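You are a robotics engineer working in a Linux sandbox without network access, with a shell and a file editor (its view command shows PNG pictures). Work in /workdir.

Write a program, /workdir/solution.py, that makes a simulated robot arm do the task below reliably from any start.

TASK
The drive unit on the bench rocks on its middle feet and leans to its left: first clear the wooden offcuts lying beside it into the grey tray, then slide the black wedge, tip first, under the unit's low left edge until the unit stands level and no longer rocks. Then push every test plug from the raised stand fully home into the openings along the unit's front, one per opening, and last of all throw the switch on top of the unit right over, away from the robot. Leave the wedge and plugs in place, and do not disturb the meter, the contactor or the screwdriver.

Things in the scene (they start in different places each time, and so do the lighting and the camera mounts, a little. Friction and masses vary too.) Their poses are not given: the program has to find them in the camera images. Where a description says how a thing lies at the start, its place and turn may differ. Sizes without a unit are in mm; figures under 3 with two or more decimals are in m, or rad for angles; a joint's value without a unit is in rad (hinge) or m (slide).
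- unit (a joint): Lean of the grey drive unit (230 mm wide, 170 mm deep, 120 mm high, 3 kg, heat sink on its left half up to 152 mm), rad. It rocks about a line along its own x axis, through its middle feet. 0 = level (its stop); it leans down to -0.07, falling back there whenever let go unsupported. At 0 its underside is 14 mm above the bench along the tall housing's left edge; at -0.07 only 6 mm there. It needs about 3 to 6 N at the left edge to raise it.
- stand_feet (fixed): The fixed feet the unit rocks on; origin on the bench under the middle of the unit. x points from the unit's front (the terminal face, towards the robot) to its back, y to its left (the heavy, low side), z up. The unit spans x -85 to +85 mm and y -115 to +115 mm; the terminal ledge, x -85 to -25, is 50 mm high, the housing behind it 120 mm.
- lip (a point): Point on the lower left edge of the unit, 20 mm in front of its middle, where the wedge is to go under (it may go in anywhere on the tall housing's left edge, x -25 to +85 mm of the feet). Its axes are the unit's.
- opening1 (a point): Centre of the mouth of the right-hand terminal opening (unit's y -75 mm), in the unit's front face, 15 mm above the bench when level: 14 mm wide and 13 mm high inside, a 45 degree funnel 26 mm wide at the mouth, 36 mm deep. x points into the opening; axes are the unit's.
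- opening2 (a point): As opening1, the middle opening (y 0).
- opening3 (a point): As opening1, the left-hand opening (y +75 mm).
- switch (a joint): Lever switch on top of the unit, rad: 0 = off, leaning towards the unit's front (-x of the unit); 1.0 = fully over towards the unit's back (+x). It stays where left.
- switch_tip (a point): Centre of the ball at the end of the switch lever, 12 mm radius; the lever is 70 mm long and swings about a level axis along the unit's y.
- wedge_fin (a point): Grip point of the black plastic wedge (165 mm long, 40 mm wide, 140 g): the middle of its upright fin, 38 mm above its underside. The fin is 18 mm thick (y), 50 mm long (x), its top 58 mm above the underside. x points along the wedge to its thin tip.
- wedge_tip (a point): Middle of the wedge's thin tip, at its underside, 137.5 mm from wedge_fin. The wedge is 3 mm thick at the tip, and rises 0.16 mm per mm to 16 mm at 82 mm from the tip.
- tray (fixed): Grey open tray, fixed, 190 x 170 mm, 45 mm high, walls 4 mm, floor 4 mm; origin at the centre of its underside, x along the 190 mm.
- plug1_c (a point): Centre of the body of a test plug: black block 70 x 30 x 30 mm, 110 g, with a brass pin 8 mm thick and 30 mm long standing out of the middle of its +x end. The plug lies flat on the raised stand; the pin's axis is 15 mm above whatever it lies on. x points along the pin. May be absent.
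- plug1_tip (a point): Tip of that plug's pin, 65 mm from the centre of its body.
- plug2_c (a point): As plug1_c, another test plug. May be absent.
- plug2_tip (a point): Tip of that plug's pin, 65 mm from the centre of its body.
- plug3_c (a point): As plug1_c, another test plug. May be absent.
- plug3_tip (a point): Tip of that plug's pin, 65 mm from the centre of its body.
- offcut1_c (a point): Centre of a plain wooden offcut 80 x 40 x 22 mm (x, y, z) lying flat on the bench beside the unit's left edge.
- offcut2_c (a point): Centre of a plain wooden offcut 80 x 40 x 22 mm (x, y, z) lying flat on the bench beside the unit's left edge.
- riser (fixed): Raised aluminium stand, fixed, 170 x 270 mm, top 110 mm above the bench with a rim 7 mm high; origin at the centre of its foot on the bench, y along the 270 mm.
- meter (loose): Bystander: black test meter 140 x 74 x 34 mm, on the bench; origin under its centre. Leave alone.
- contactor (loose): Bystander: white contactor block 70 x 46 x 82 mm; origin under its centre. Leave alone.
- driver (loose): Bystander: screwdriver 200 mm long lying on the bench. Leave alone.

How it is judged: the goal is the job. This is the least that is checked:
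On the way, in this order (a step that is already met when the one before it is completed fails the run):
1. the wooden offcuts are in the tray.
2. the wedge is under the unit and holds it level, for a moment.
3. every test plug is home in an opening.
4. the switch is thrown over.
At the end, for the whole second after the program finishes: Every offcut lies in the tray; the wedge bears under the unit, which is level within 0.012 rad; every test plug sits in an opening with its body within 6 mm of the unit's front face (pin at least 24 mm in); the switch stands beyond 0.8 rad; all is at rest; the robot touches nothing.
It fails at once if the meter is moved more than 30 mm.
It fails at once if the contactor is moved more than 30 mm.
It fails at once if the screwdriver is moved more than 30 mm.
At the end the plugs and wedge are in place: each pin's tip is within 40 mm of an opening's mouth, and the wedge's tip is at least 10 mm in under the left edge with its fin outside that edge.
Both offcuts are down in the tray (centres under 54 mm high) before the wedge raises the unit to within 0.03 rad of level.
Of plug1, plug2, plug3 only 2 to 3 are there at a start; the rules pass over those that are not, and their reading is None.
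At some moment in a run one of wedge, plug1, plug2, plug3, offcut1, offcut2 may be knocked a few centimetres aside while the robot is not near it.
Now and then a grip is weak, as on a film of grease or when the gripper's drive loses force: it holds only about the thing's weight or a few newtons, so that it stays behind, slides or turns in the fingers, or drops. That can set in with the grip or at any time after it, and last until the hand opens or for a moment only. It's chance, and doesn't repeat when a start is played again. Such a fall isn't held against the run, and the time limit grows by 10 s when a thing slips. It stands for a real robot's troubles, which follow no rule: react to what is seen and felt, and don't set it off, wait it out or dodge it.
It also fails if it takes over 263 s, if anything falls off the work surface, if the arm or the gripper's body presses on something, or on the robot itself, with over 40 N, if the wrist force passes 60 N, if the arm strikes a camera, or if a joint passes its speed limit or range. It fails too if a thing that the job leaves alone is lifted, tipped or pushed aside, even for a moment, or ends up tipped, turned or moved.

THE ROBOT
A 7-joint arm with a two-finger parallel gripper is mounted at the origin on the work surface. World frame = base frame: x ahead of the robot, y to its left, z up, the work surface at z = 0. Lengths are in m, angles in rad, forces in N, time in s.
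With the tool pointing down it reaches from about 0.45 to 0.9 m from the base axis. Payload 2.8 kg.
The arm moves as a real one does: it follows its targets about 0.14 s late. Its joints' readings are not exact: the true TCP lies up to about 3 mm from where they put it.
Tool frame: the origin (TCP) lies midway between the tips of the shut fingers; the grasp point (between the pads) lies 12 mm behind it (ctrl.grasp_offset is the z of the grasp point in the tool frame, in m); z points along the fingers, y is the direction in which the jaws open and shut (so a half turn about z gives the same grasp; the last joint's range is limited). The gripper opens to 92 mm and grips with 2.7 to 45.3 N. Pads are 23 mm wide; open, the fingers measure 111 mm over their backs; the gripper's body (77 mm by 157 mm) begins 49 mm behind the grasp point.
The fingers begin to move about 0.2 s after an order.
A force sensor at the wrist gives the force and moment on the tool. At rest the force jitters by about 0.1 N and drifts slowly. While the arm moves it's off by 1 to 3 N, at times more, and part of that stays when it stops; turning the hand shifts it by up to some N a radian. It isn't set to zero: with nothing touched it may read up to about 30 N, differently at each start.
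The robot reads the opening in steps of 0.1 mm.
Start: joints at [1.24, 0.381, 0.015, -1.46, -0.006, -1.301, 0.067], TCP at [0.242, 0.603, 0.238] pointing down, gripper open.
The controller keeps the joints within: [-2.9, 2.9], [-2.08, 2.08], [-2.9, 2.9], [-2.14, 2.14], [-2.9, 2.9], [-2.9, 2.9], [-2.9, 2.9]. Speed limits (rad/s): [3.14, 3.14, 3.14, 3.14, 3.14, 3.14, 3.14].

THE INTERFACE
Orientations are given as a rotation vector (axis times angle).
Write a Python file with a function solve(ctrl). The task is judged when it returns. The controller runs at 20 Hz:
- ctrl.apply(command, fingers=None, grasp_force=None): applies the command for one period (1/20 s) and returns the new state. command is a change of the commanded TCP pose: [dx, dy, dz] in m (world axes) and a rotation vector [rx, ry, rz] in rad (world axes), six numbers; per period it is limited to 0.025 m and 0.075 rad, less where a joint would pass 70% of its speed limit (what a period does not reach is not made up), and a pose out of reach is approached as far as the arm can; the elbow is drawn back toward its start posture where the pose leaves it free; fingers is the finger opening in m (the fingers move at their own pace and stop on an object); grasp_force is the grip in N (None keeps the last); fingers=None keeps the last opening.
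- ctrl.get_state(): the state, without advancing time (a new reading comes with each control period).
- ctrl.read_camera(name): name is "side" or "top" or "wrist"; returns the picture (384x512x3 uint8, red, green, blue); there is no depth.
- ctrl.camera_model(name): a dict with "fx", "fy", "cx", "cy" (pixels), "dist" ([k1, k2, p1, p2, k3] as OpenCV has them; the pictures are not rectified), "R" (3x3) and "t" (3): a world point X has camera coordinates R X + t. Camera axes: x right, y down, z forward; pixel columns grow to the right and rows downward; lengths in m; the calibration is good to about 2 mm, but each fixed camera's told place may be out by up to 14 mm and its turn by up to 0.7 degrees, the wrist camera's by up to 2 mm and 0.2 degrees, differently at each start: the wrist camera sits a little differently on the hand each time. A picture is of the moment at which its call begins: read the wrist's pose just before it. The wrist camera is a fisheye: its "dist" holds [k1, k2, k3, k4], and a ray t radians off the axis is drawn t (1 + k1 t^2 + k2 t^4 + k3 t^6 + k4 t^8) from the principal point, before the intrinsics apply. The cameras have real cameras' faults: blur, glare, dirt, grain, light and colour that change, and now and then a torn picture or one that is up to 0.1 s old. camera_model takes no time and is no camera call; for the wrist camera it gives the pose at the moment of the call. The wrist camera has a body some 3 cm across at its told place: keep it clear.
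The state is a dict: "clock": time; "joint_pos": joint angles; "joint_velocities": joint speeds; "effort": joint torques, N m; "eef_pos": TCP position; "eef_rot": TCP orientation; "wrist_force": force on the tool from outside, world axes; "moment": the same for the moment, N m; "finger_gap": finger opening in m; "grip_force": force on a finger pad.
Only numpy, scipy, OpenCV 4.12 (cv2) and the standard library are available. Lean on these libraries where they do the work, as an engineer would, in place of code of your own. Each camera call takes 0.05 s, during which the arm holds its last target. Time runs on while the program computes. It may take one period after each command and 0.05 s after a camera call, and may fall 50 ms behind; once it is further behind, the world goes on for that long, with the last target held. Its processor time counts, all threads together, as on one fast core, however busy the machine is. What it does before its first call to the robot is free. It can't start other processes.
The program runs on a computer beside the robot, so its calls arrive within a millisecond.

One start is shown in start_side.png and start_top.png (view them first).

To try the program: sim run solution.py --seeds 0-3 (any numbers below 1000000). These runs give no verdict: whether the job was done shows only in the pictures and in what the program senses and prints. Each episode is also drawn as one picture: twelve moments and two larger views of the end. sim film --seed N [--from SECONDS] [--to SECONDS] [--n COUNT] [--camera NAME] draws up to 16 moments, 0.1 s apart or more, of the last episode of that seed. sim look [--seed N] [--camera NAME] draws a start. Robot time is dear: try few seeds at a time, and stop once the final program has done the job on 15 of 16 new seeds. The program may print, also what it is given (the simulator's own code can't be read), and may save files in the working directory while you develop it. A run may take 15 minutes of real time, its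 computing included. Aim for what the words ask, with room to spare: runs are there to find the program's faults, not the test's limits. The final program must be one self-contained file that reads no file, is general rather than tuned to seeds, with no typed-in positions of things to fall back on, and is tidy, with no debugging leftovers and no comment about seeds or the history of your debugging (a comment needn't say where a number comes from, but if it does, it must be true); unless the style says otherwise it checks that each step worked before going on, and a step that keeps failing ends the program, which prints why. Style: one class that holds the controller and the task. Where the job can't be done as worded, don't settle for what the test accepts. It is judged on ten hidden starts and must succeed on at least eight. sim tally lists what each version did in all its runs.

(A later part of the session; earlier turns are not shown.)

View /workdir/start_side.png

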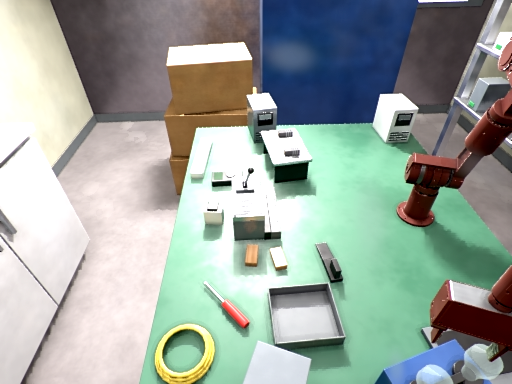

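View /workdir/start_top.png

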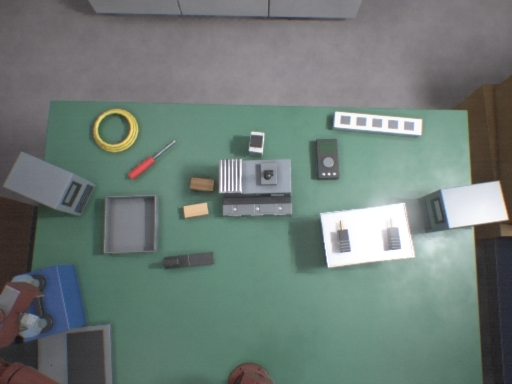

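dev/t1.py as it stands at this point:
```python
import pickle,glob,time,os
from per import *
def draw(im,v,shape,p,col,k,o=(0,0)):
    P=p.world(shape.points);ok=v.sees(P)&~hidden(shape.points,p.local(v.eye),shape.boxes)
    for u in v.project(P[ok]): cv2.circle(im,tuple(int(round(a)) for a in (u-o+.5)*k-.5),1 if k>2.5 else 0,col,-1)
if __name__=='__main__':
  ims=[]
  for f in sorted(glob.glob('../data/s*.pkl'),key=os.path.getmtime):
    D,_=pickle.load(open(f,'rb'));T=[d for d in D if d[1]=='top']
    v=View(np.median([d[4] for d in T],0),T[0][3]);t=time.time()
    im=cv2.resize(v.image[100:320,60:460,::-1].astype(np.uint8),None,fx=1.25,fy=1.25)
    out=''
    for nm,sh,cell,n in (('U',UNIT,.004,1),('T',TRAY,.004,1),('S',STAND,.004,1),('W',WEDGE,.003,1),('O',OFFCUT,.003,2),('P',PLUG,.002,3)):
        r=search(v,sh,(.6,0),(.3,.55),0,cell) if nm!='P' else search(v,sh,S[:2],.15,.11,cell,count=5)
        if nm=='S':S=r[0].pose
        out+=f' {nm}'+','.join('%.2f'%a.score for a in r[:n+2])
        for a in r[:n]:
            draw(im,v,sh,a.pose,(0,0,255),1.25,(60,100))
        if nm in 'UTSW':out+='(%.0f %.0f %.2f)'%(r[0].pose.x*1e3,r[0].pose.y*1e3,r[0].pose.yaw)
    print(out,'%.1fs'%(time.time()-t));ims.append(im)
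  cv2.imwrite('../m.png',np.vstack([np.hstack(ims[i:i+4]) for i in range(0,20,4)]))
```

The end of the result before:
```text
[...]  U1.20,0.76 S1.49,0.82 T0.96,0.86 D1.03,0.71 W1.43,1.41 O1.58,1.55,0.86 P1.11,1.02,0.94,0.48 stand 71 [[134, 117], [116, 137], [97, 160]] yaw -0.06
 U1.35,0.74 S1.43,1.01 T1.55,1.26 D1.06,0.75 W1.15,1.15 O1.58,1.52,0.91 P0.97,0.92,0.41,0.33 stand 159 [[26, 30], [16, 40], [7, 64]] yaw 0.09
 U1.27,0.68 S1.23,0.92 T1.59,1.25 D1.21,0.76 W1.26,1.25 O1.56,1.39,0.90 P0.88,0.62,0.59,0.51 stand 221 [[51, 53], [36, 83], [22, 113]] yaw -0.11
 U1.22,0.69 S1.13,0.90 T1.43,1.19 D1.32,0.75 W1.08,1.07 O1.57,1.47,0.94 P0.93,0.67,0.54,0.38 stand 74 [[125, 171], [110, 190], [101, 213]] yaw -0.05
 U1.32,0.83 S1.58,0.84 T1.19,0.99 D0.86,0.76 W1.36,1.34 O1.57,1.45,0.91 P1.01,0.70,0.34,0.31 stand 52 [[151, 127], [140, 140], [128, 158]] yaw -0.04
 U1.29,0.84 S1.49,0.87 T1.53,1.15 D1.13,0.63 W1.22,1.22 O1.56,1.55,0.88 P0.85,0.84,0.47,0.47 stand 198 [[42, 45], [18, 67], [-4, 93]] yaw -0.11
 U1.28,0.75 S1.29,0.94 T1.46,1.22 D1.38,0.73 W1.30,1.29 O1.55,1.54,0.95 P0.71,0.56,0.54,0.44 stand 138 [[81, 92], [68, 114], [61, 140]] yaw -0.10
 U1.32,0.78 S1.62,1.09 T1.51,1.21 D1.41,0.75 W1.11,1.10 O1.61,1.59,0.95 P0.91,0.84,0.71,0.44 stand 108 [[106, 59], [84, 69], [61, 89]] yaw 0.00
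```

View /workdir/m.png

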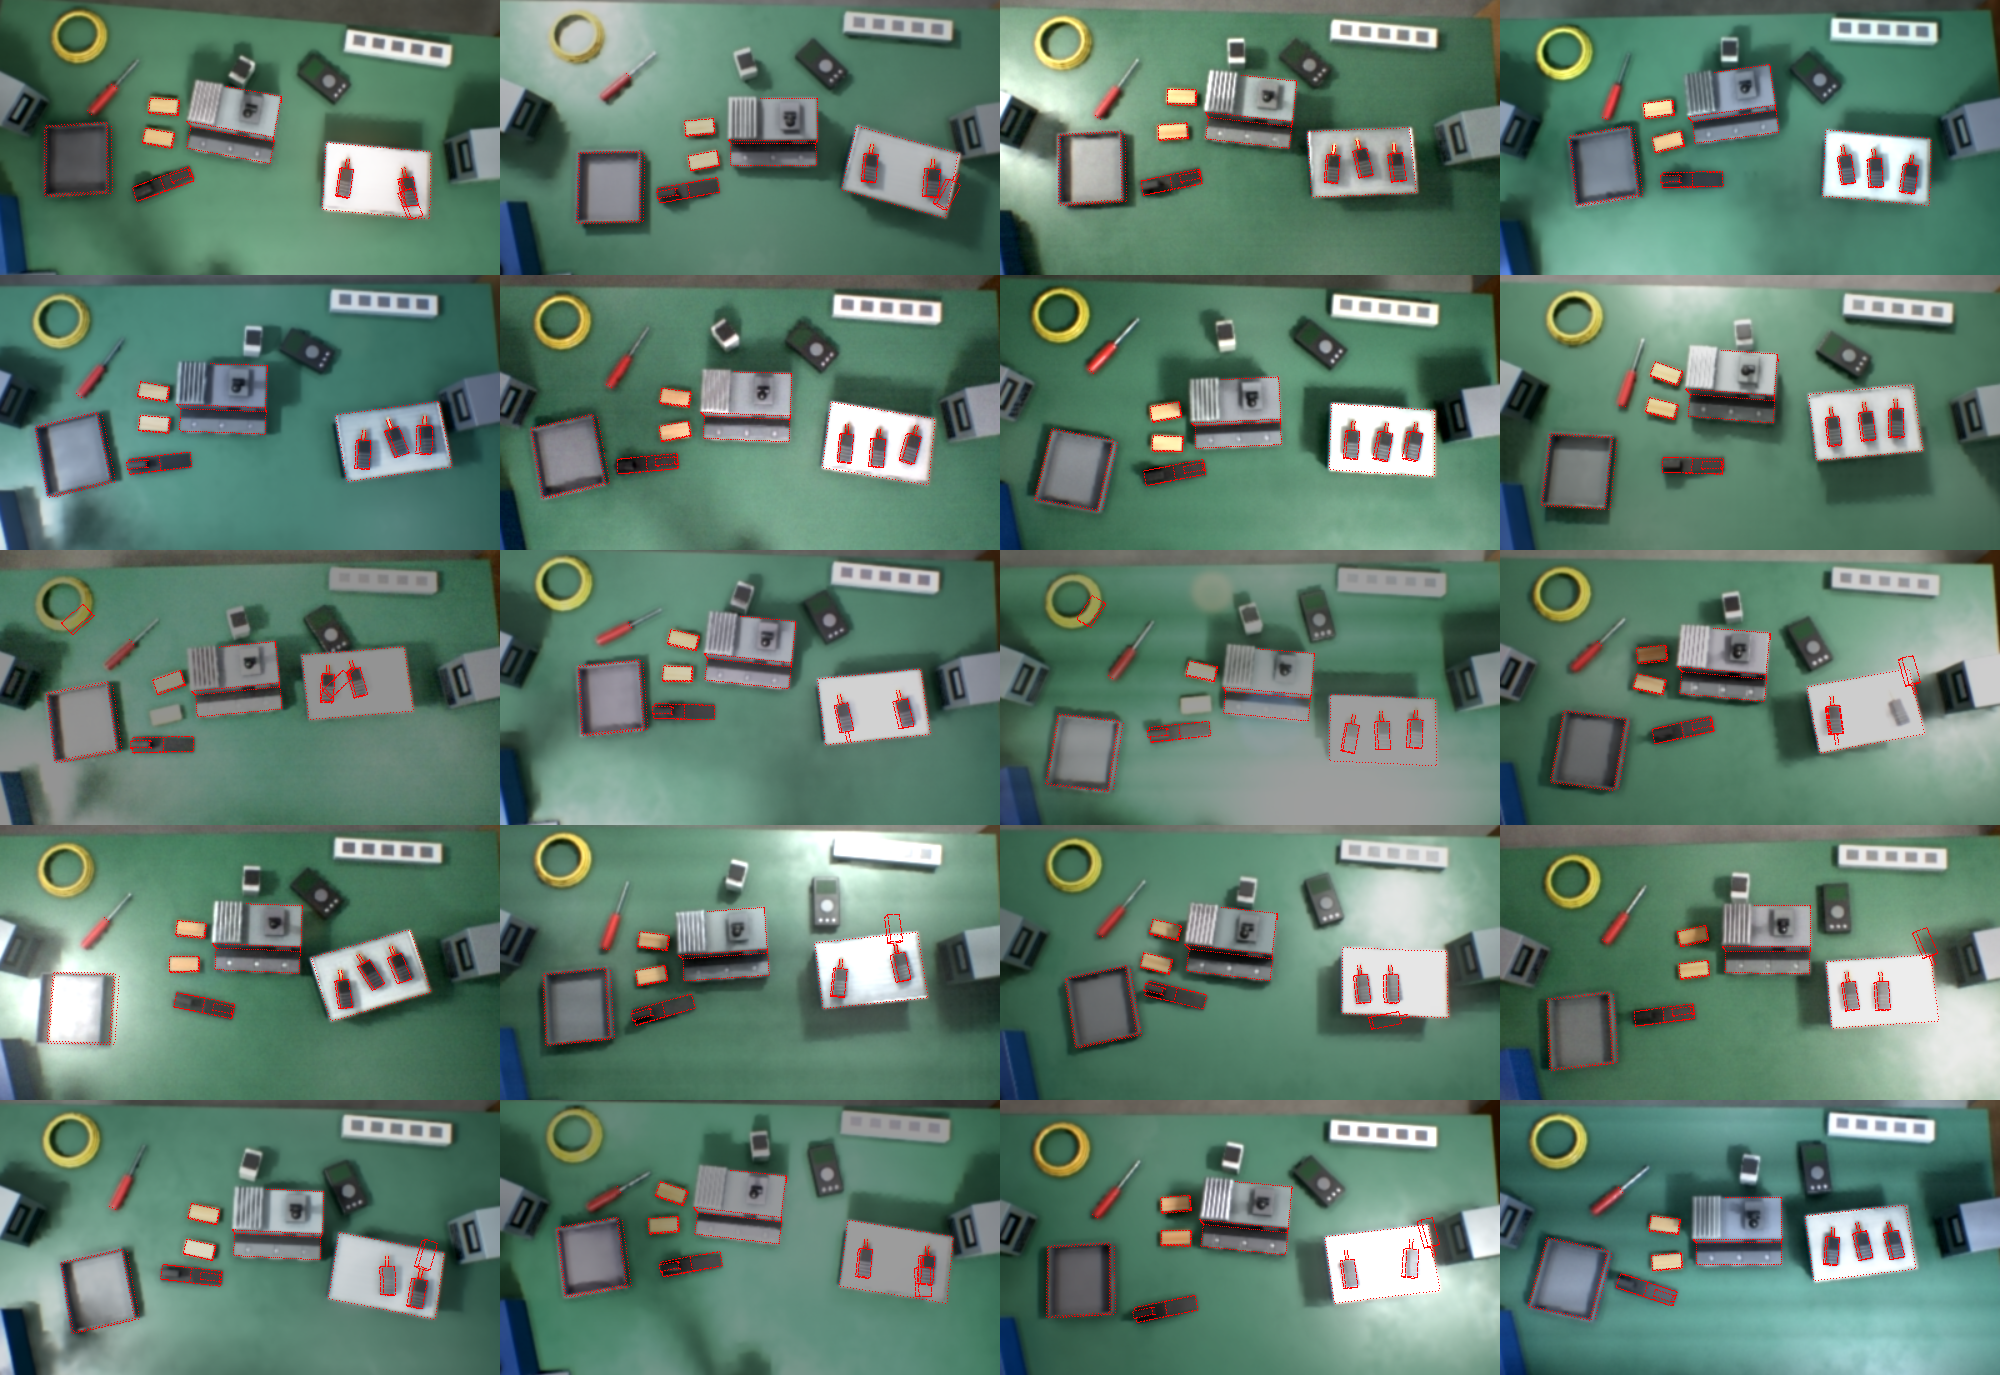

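```bash
cd /workdir/dev; cat > t3.py <<'E'
from t1 import *
np.set_printoptions(precision=4,suppress=True)
V={}
for f in 'a0','b0':
    D,_=pickle.load(open(f'../data/{f}.pkl','rb'))
    for tag,n,s,m,im in D:
        if n=='wrist':V[tag]=View(im,m,(s['eef_pos'],Rotation.from_rotvec(s['eef_rot']).as_matrix(),s['finger_gap']))
t=time.time();r=search([V['left'],V['a']],UNIT,(.57,-.03),.05,0,.003,yaws=np.arange(-.3,.3,.05));print(r[:2],time.time()-t)
U=refine([V['up'],V['a'],V['front']],UNIT,r[0].pose._replace(lean=-.07),('x','y','yaw','lean'));print(U);U=U.pose
for k in ['up','left','unit','front0','front','u','a','0.2','0.1','0.41','0.39']:
    f=refine([V[k]],UNIT,U);g=refine([V[k]],UNIT,U,('x','y','z','yaw','lean'));print(k,np.array(f.pose),round(f.score,2),np.array(g.pose))
P=[(UNIT,U)]
for sh,vs,c,z in((OFFCUT,['up','left'],(.55,.15),0),(WEDGE,['up','wedge'],(.45,.15),0),(TRAY,['tray','up'],(.45,.4),0),(STAND,['u','stand'],(.5,-.35),0),(PLUG,['u','stand'],(.5,-.35),.11)):
    vs=[V[k] for k in vs];t=time.time()
    r=search(vs,sh,c,.12,z,.002 if sh in(PLUG,OFFCUT) else .003,P[:1]);t=time.time()-t
    for i,a in enumerate(r):
        t2=time.time();f=refine(vs,sh,a.pose);print(np.array(f.pose),'%.2f %.2f  %.2fs %.3fs'%(a.score,f.score,t,time.time()-t2))
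        if i<(2 if sh in(PLUG,OFFCUT) else 1):P.append((sh,f.pose))
    print()
ims=[]
for k in ['up','a','0.1','0.39','stand','wedge']:
    v=V[k];im=cv2.resize(v.image[20:290,110:430,::-1].astype(np.uint8),None,fx=3,fy=3,interpolation=cv2.INTER_CUBIC)
    for sh,p in P:draw(im,v,sh,p,(0,0,255),3,(110,20))
    ims.append(im)
cv2.imwrite('../m.png',np.vstack([np.hstack(ims[i:i+2]) for i in (0,2,4)]))
# ball
A=[];b=[]
for k,uv in (('front',(365.5,64.8)),('front0',(328,115)),('unit',(327,196)),('u',(267,134)),('a',(323,80)),('0.2',(343,59)),('0.15',(368,31))):
    v=V[k];m=v.model
    K=np.array([[m['fx'],0,m['cx']],[0,m['fy'],m['cy']],[0,0,1]])
    d=v.rot.T@np.r_[cv2.fisheye.undistortPoints(np.array([[uv]],float),K,m['dist']).ravel(),1];d/=np.linalg.norm(d)
    M=np.eye(3)-np.outer(d,d);A.append(M);b.append(M@v.eye)
X=np.linalg.lstsq(np.vstack(A),np.hstack(b))[0];print('ball',U.local(X),np.abs(np.vstack(A)@X-np.hstack(b)).max())
E
OMP_NUM_THREADS=1 python3 t3.py
```

View /workdir/m.png

```text
[Fit(pose=Pose(x=np.float64(0.564), y=np.float64(-0.039), z=0, yaw=np.float64(-0.10000000000000009), lean=0.0), score=np.float32(1.1548772)), Fit(pose=Pose(x=np.float64(0.597), y=np.float64(-0.011999999999999997), z=0, yaw=np.float64(0.25), lean=0.0), score=np.float32(0.37537983))] 0.11025881767272949
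Fit(pose=Pose(x=np.float64(0.5643113042290436), y=np.float64(-0.04126849509826678), z=0, yaw=np.float64(-0.11005413664147594), lean=-0.05956762101999715), score=0.727644681930542)
up [ 0.5643 -0.0413  0.     -0.1101 -0.0596] 0.0 [ 0.5643 -0.0413  0.     -0.1101 -0.0596]
left [ 0.5643 -0.0413  0.     -0.1101 -0.0596] 0.0 [ 0.5643 -0.0413  0.     -0.1101 -0.0596]
unit [ 0.5641 -0.0415  0.     -0.1092 -0.0596] 0.83 [ 0.5641 -0.0424  0.0005 -0.1088 -0.0783]
front0 [ 0.5642 -0.0418  0.     -0.1109 -0.0596] 0.76 [ 0.5645 -0.0431 -0.0023 -0.1123 -0.0693]
front [ 0.5644 -0.0409  0.     -0.1064 -0.0596] 0.67 [ 0.5648 -0.0418 -0.0022 -0.1078 -0.0574]
u [ 0.5632 -0.0411  0.     -0.1092 -0.0596] 0.8 [ 0.5632 -0.0419 -0.0012 -0.1097 -0.0663]
a [ 0.5642 -0.0414  0.     -0.113  -0.0596] 0.79 [ 0.5644 -0.0427 -0.0023 -0.1138 -0.0689]
0.2 [ 0.5642 -0.0415  0.     -0.1104 -0.0596] 0.74 [ 0.5646 -0.0427 -0.0027 -0.1118 -0.0619]
0.1 [ 0.5645 -0.042   0.     -0.1084 -0.0596] 0.7 [ 0.565  -0.0425 -0.0018 -0.1084 -0.0556]
0.41 [ 0.5643 -0.0437  0.     -0.1118 -0.0596] 0.61 [ 0.5647 -0.0434 -0.0013 -0.109  -0.0504]
0.39 [ 0.5638 -0.0436  0.     -0.1132 -0.0596] 0.6 [ 0.5647 -0.0436 -0.0016 -0.1066 -0.0496]
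[0.5225 0.1619 0.     1.5656 0.    ] 0.98 0.87  0.20s 0.009s
[0.6137 0.1493 0.     1.6669 0.    ] 0.97 0.87  0.20s 0.008s
[0.4377 0.1437 0.     1.5687 0.    ] 0.36 0.53  0.20s 0.008s
[ 0.5023  0.142   0.     -0.0209  0.    ] 0.31 0.44  0.20s 0.007s

[0.4237 0.0457 0.     1.5645 0.    ] 0.77 0.75  0.31s 0.007s
[ 0.4252  0.1559  0.     -1.5936  0.    ] 0.76 0.79  0.31s 0.009s
[ 0.5186  0.0567  0.     -0.0949  0.    ] 0.29 0.72  0.31s 0.004s
[ 0.4955  0.0601  0.     -0.1201  0.    ] 0.27 0.56  0.31s 0.004s

[0.4054 0.4066 0.     2.9118 0.    ] 1.25 0.65  0.17s 0.012s
[0.429  0.3908 0.     1.3543 0.    ] 0.90 0.46  0.17s 0.011s
[0.4132 0.3944 0.     1.3469 0.    ] 0.89 0.48  0.17s 0.010s
[0.4181 0.4168 0.     1.3435 0.    ] 0.86 0.45  0.17s 0.011s

[ 0.4968 -0.349   0.      0.0763  0.    ] 1.10 0.84  0.21s 0.007s
[ 0.4946 -0.3207  0.      0.0745  0.    ] 0.66 0.68  0.21s 0.006s
[ 0.4509 -0.4044  0.      1.6503  0.    ] 0.64 0.65  0.21s 0.005s
[ 0.443  -0.3007  0.      1.6397  0.    ] 0.58 0.62  0.21s 0.005s

[ 0.4901 -0.2682  0.11    0.1461  0.    ] 1.04 0.67  0.74s 0.009s
[ 0.4817 -0.4323  0.11   -0.0692  0.    ] 0.82 0.75  0.74s 0.008s
[ 0.4653 -0.4175  0.11   -1.7268  0.    ] 0.46 0.50  0.74s 0.007s
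[ 0.4652 -0.4176  0.11   -1.8184  0.    ] 0.45 0.43  0.74s 0.006s

ball [ 0.0149 -0.0445  0.2067] 0.0010150231458067038
```

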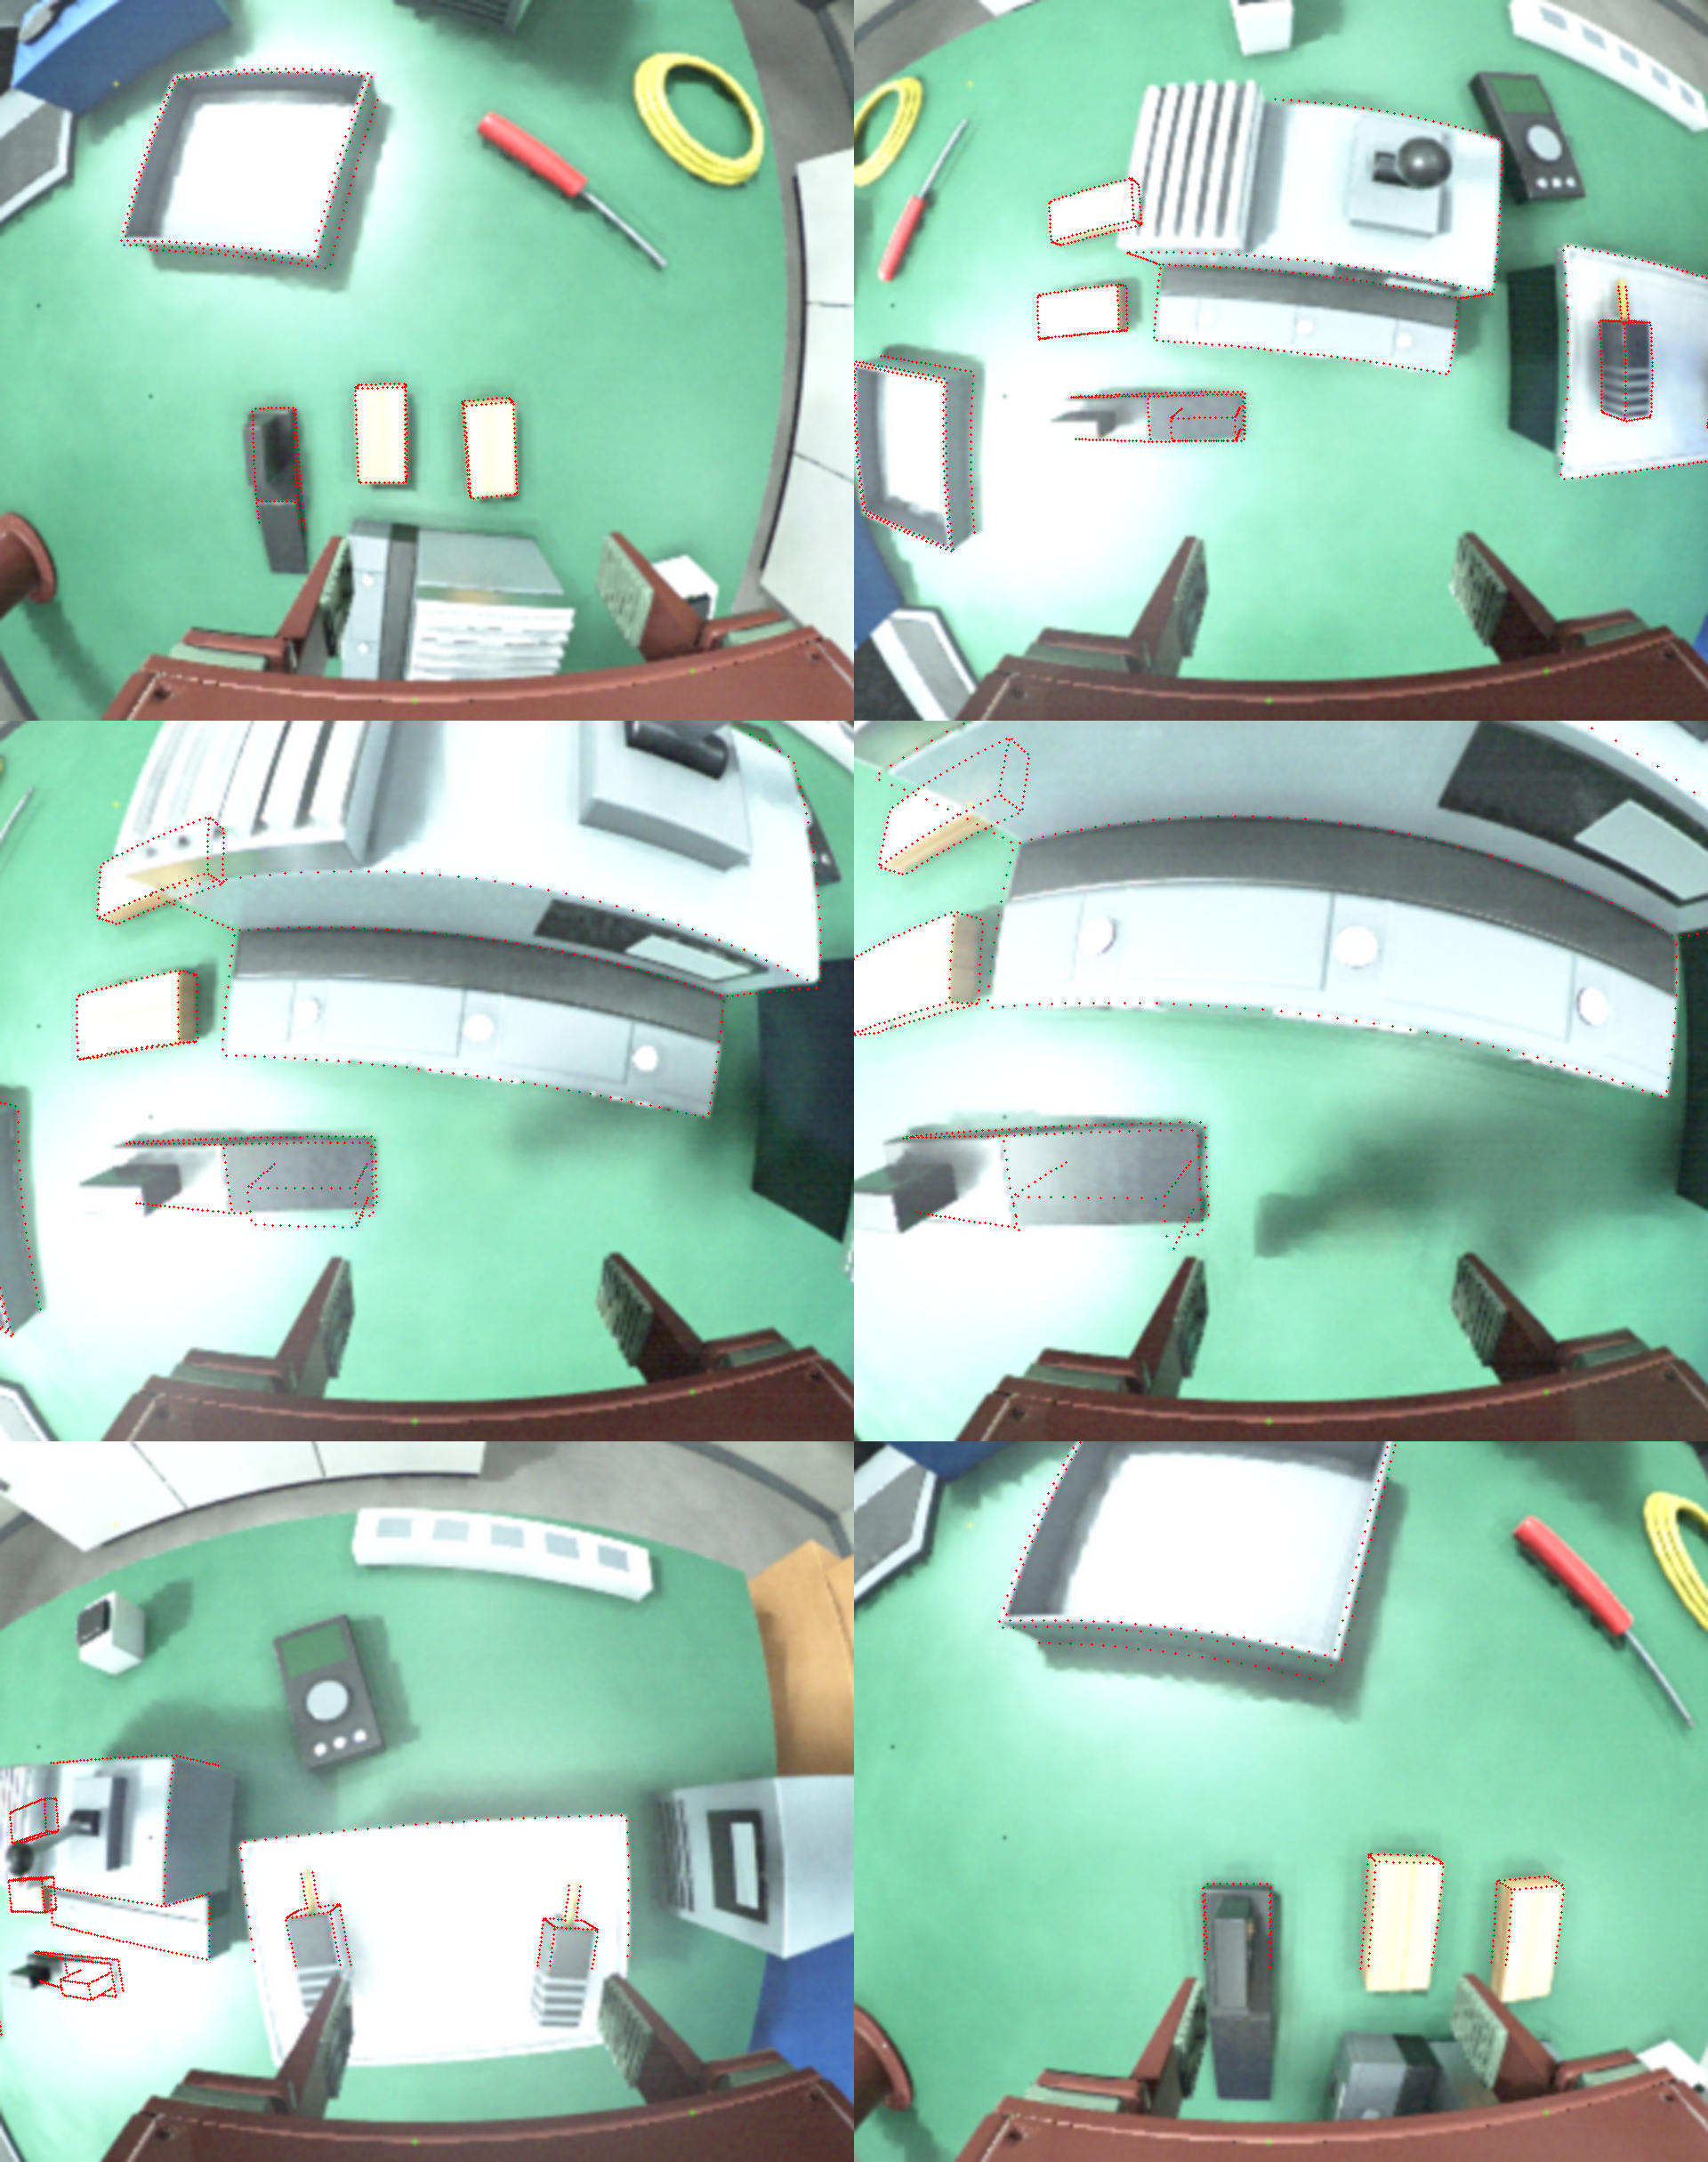

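```bash
cd /workdir/dev; cat > t4.py <<'E'
from t1 import *
np.set_printoptions(precision=4,suppress=True)
V={}
for f in 'a0','b0':
    D,_=pickle.load(open(f'../data/{f}.pkl','rb'))
    for tag,n,s,m,im in D:
        if n=='wrist':V[tag]=View(im,m,(s['eef_pos'],Rotation.from_rotvec(s['eef_rot']).as_matrix(),s['finger_gap']))
U=Pose(.5644,-.0427,-.002,-.111,-.07)
ims=[]
for k in ['front','0.15','unit','stand','stand2','0.1']:
    v=V[k];c=v.project(U.world([[.03,-.045,.16]]))[0];o=np.maximum(c-50,0).astype(int)
    im=cv2.resize(v.image[o[1]:o[1]+100,o[0]:o[0]+100,::-1].astype(np.uint8),None,fx=6,fy=6,interpolation=cv2.INTER_CUBIC)
    pv=np.array([.04,-.045,.143])
    pts=[pv+[0,y,0] for y in(-.015,0,.015)]+[pv+.07*np.array([np.sin(a),0,np.cos(a)]) for a in(-.35,.65)]+[[x,y,.135] for x in(.005,.075) for y in(-.07,-.02)]
    for u in v.project(U.world(pts)):cv2.circle(im,tuple(int(a) for a in (u-o+.5)*6),3,(0,0,255),-1)
    ims.append(im)
cv2.imwrite('../m.png',np.vstack([np.hstack(ims[i:i+3]) for i in (0,3)]))
def tri(obs):
  A=[];b=[]
  for k,uv in obs:
    v=V[k];m=v.model
    K=np.array([[m['fx'],0,m['cx']],[0,m['fy'],m['cy']],[0,0,1]])
    d=v.rot.T@np.r_[cv2.fisheye.undistortPoints(np.array([[uv]],float),K,m['dist']).ravel(),1];d/=np.linalg.norm(d)
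    M=np.eye(3)-np.outer(d,d);A.append(M);b.append(M@v.eye)
  return np.linalg.lstsq(np.vstack(A),np.hstack(b))[0]
print('box',tri([('stand',(388,147)),('stand2',(394,145)),('u',(439,150))]),tri([('stand',(398,204)),('stand2',(409,202)),('u',(447,184))]))
E
python3 t4.py
```

View /workdir/m.png

```text
box [ 0.6314 -0.6126  0.0795] [ 0.5133 -0.6214  0.1159]
```

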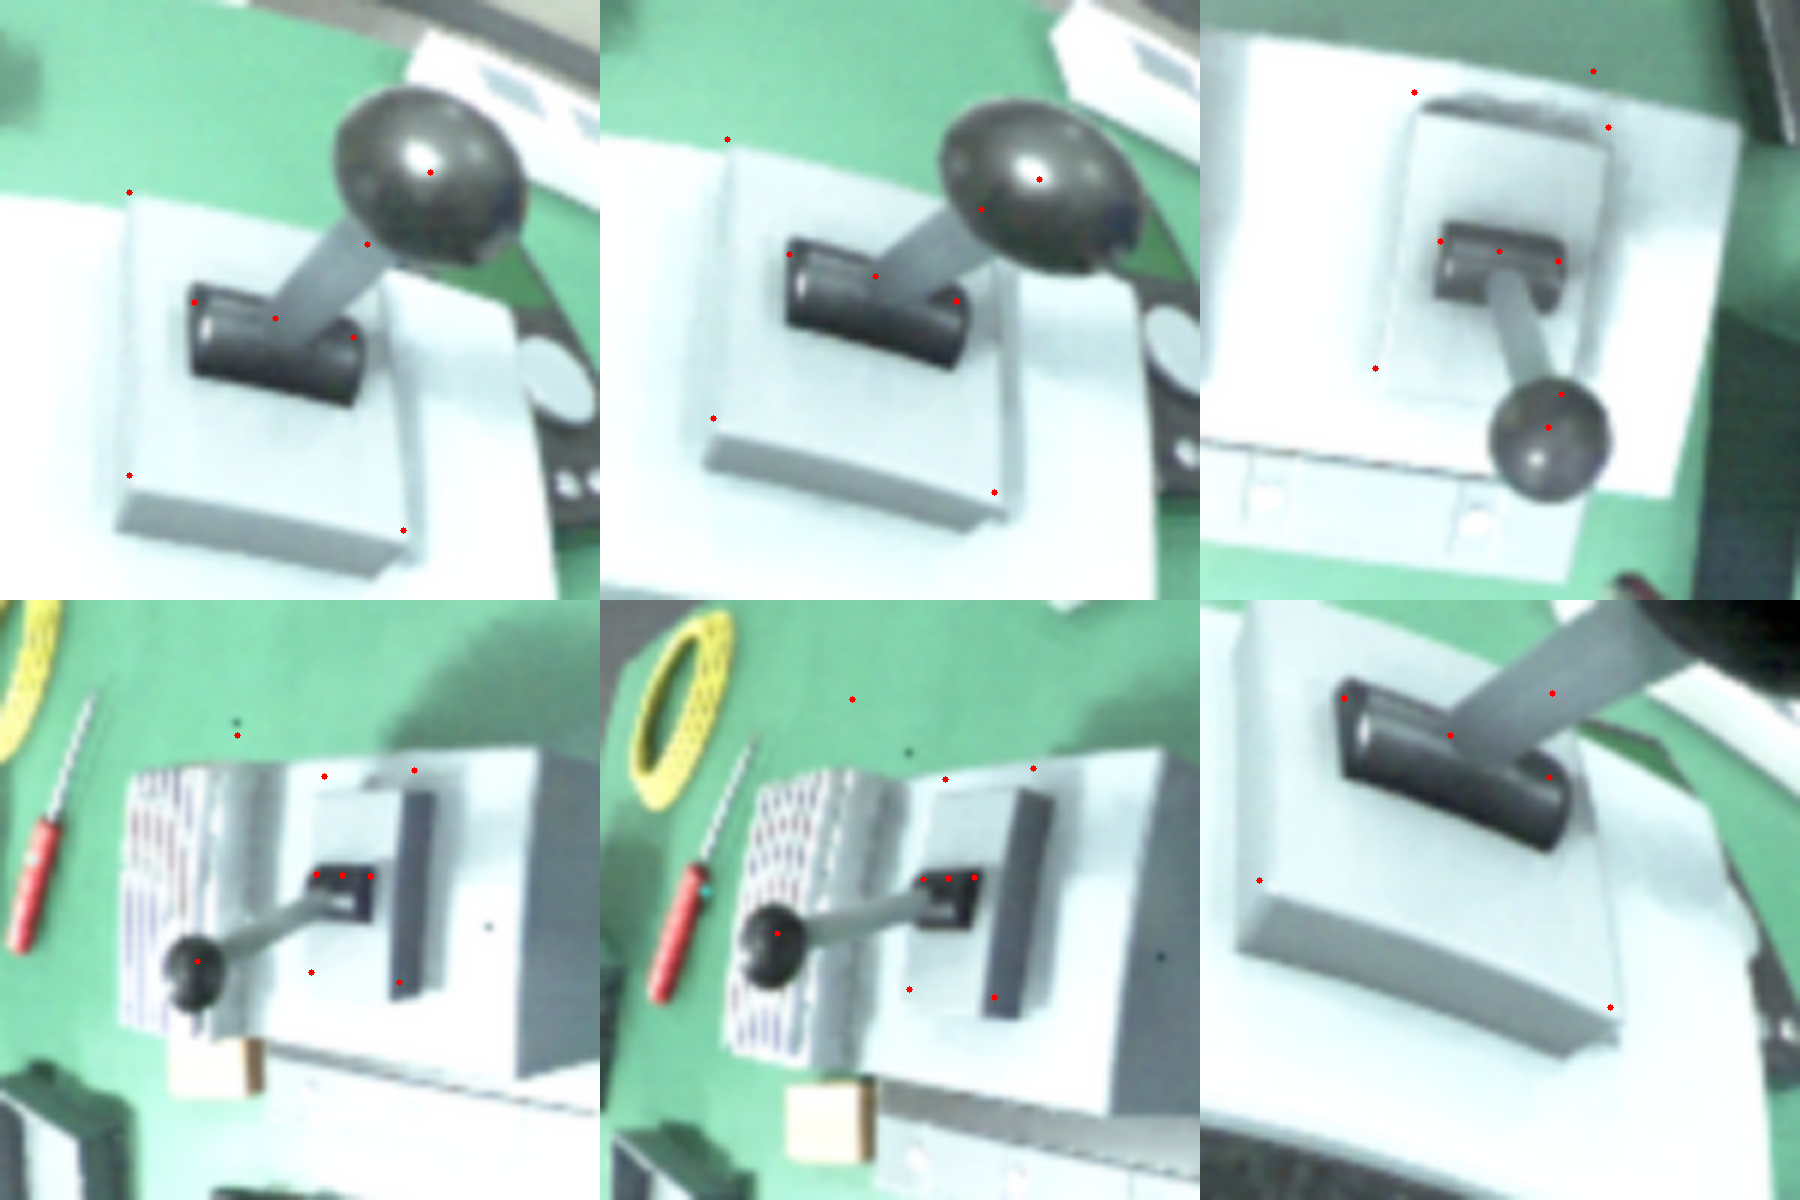

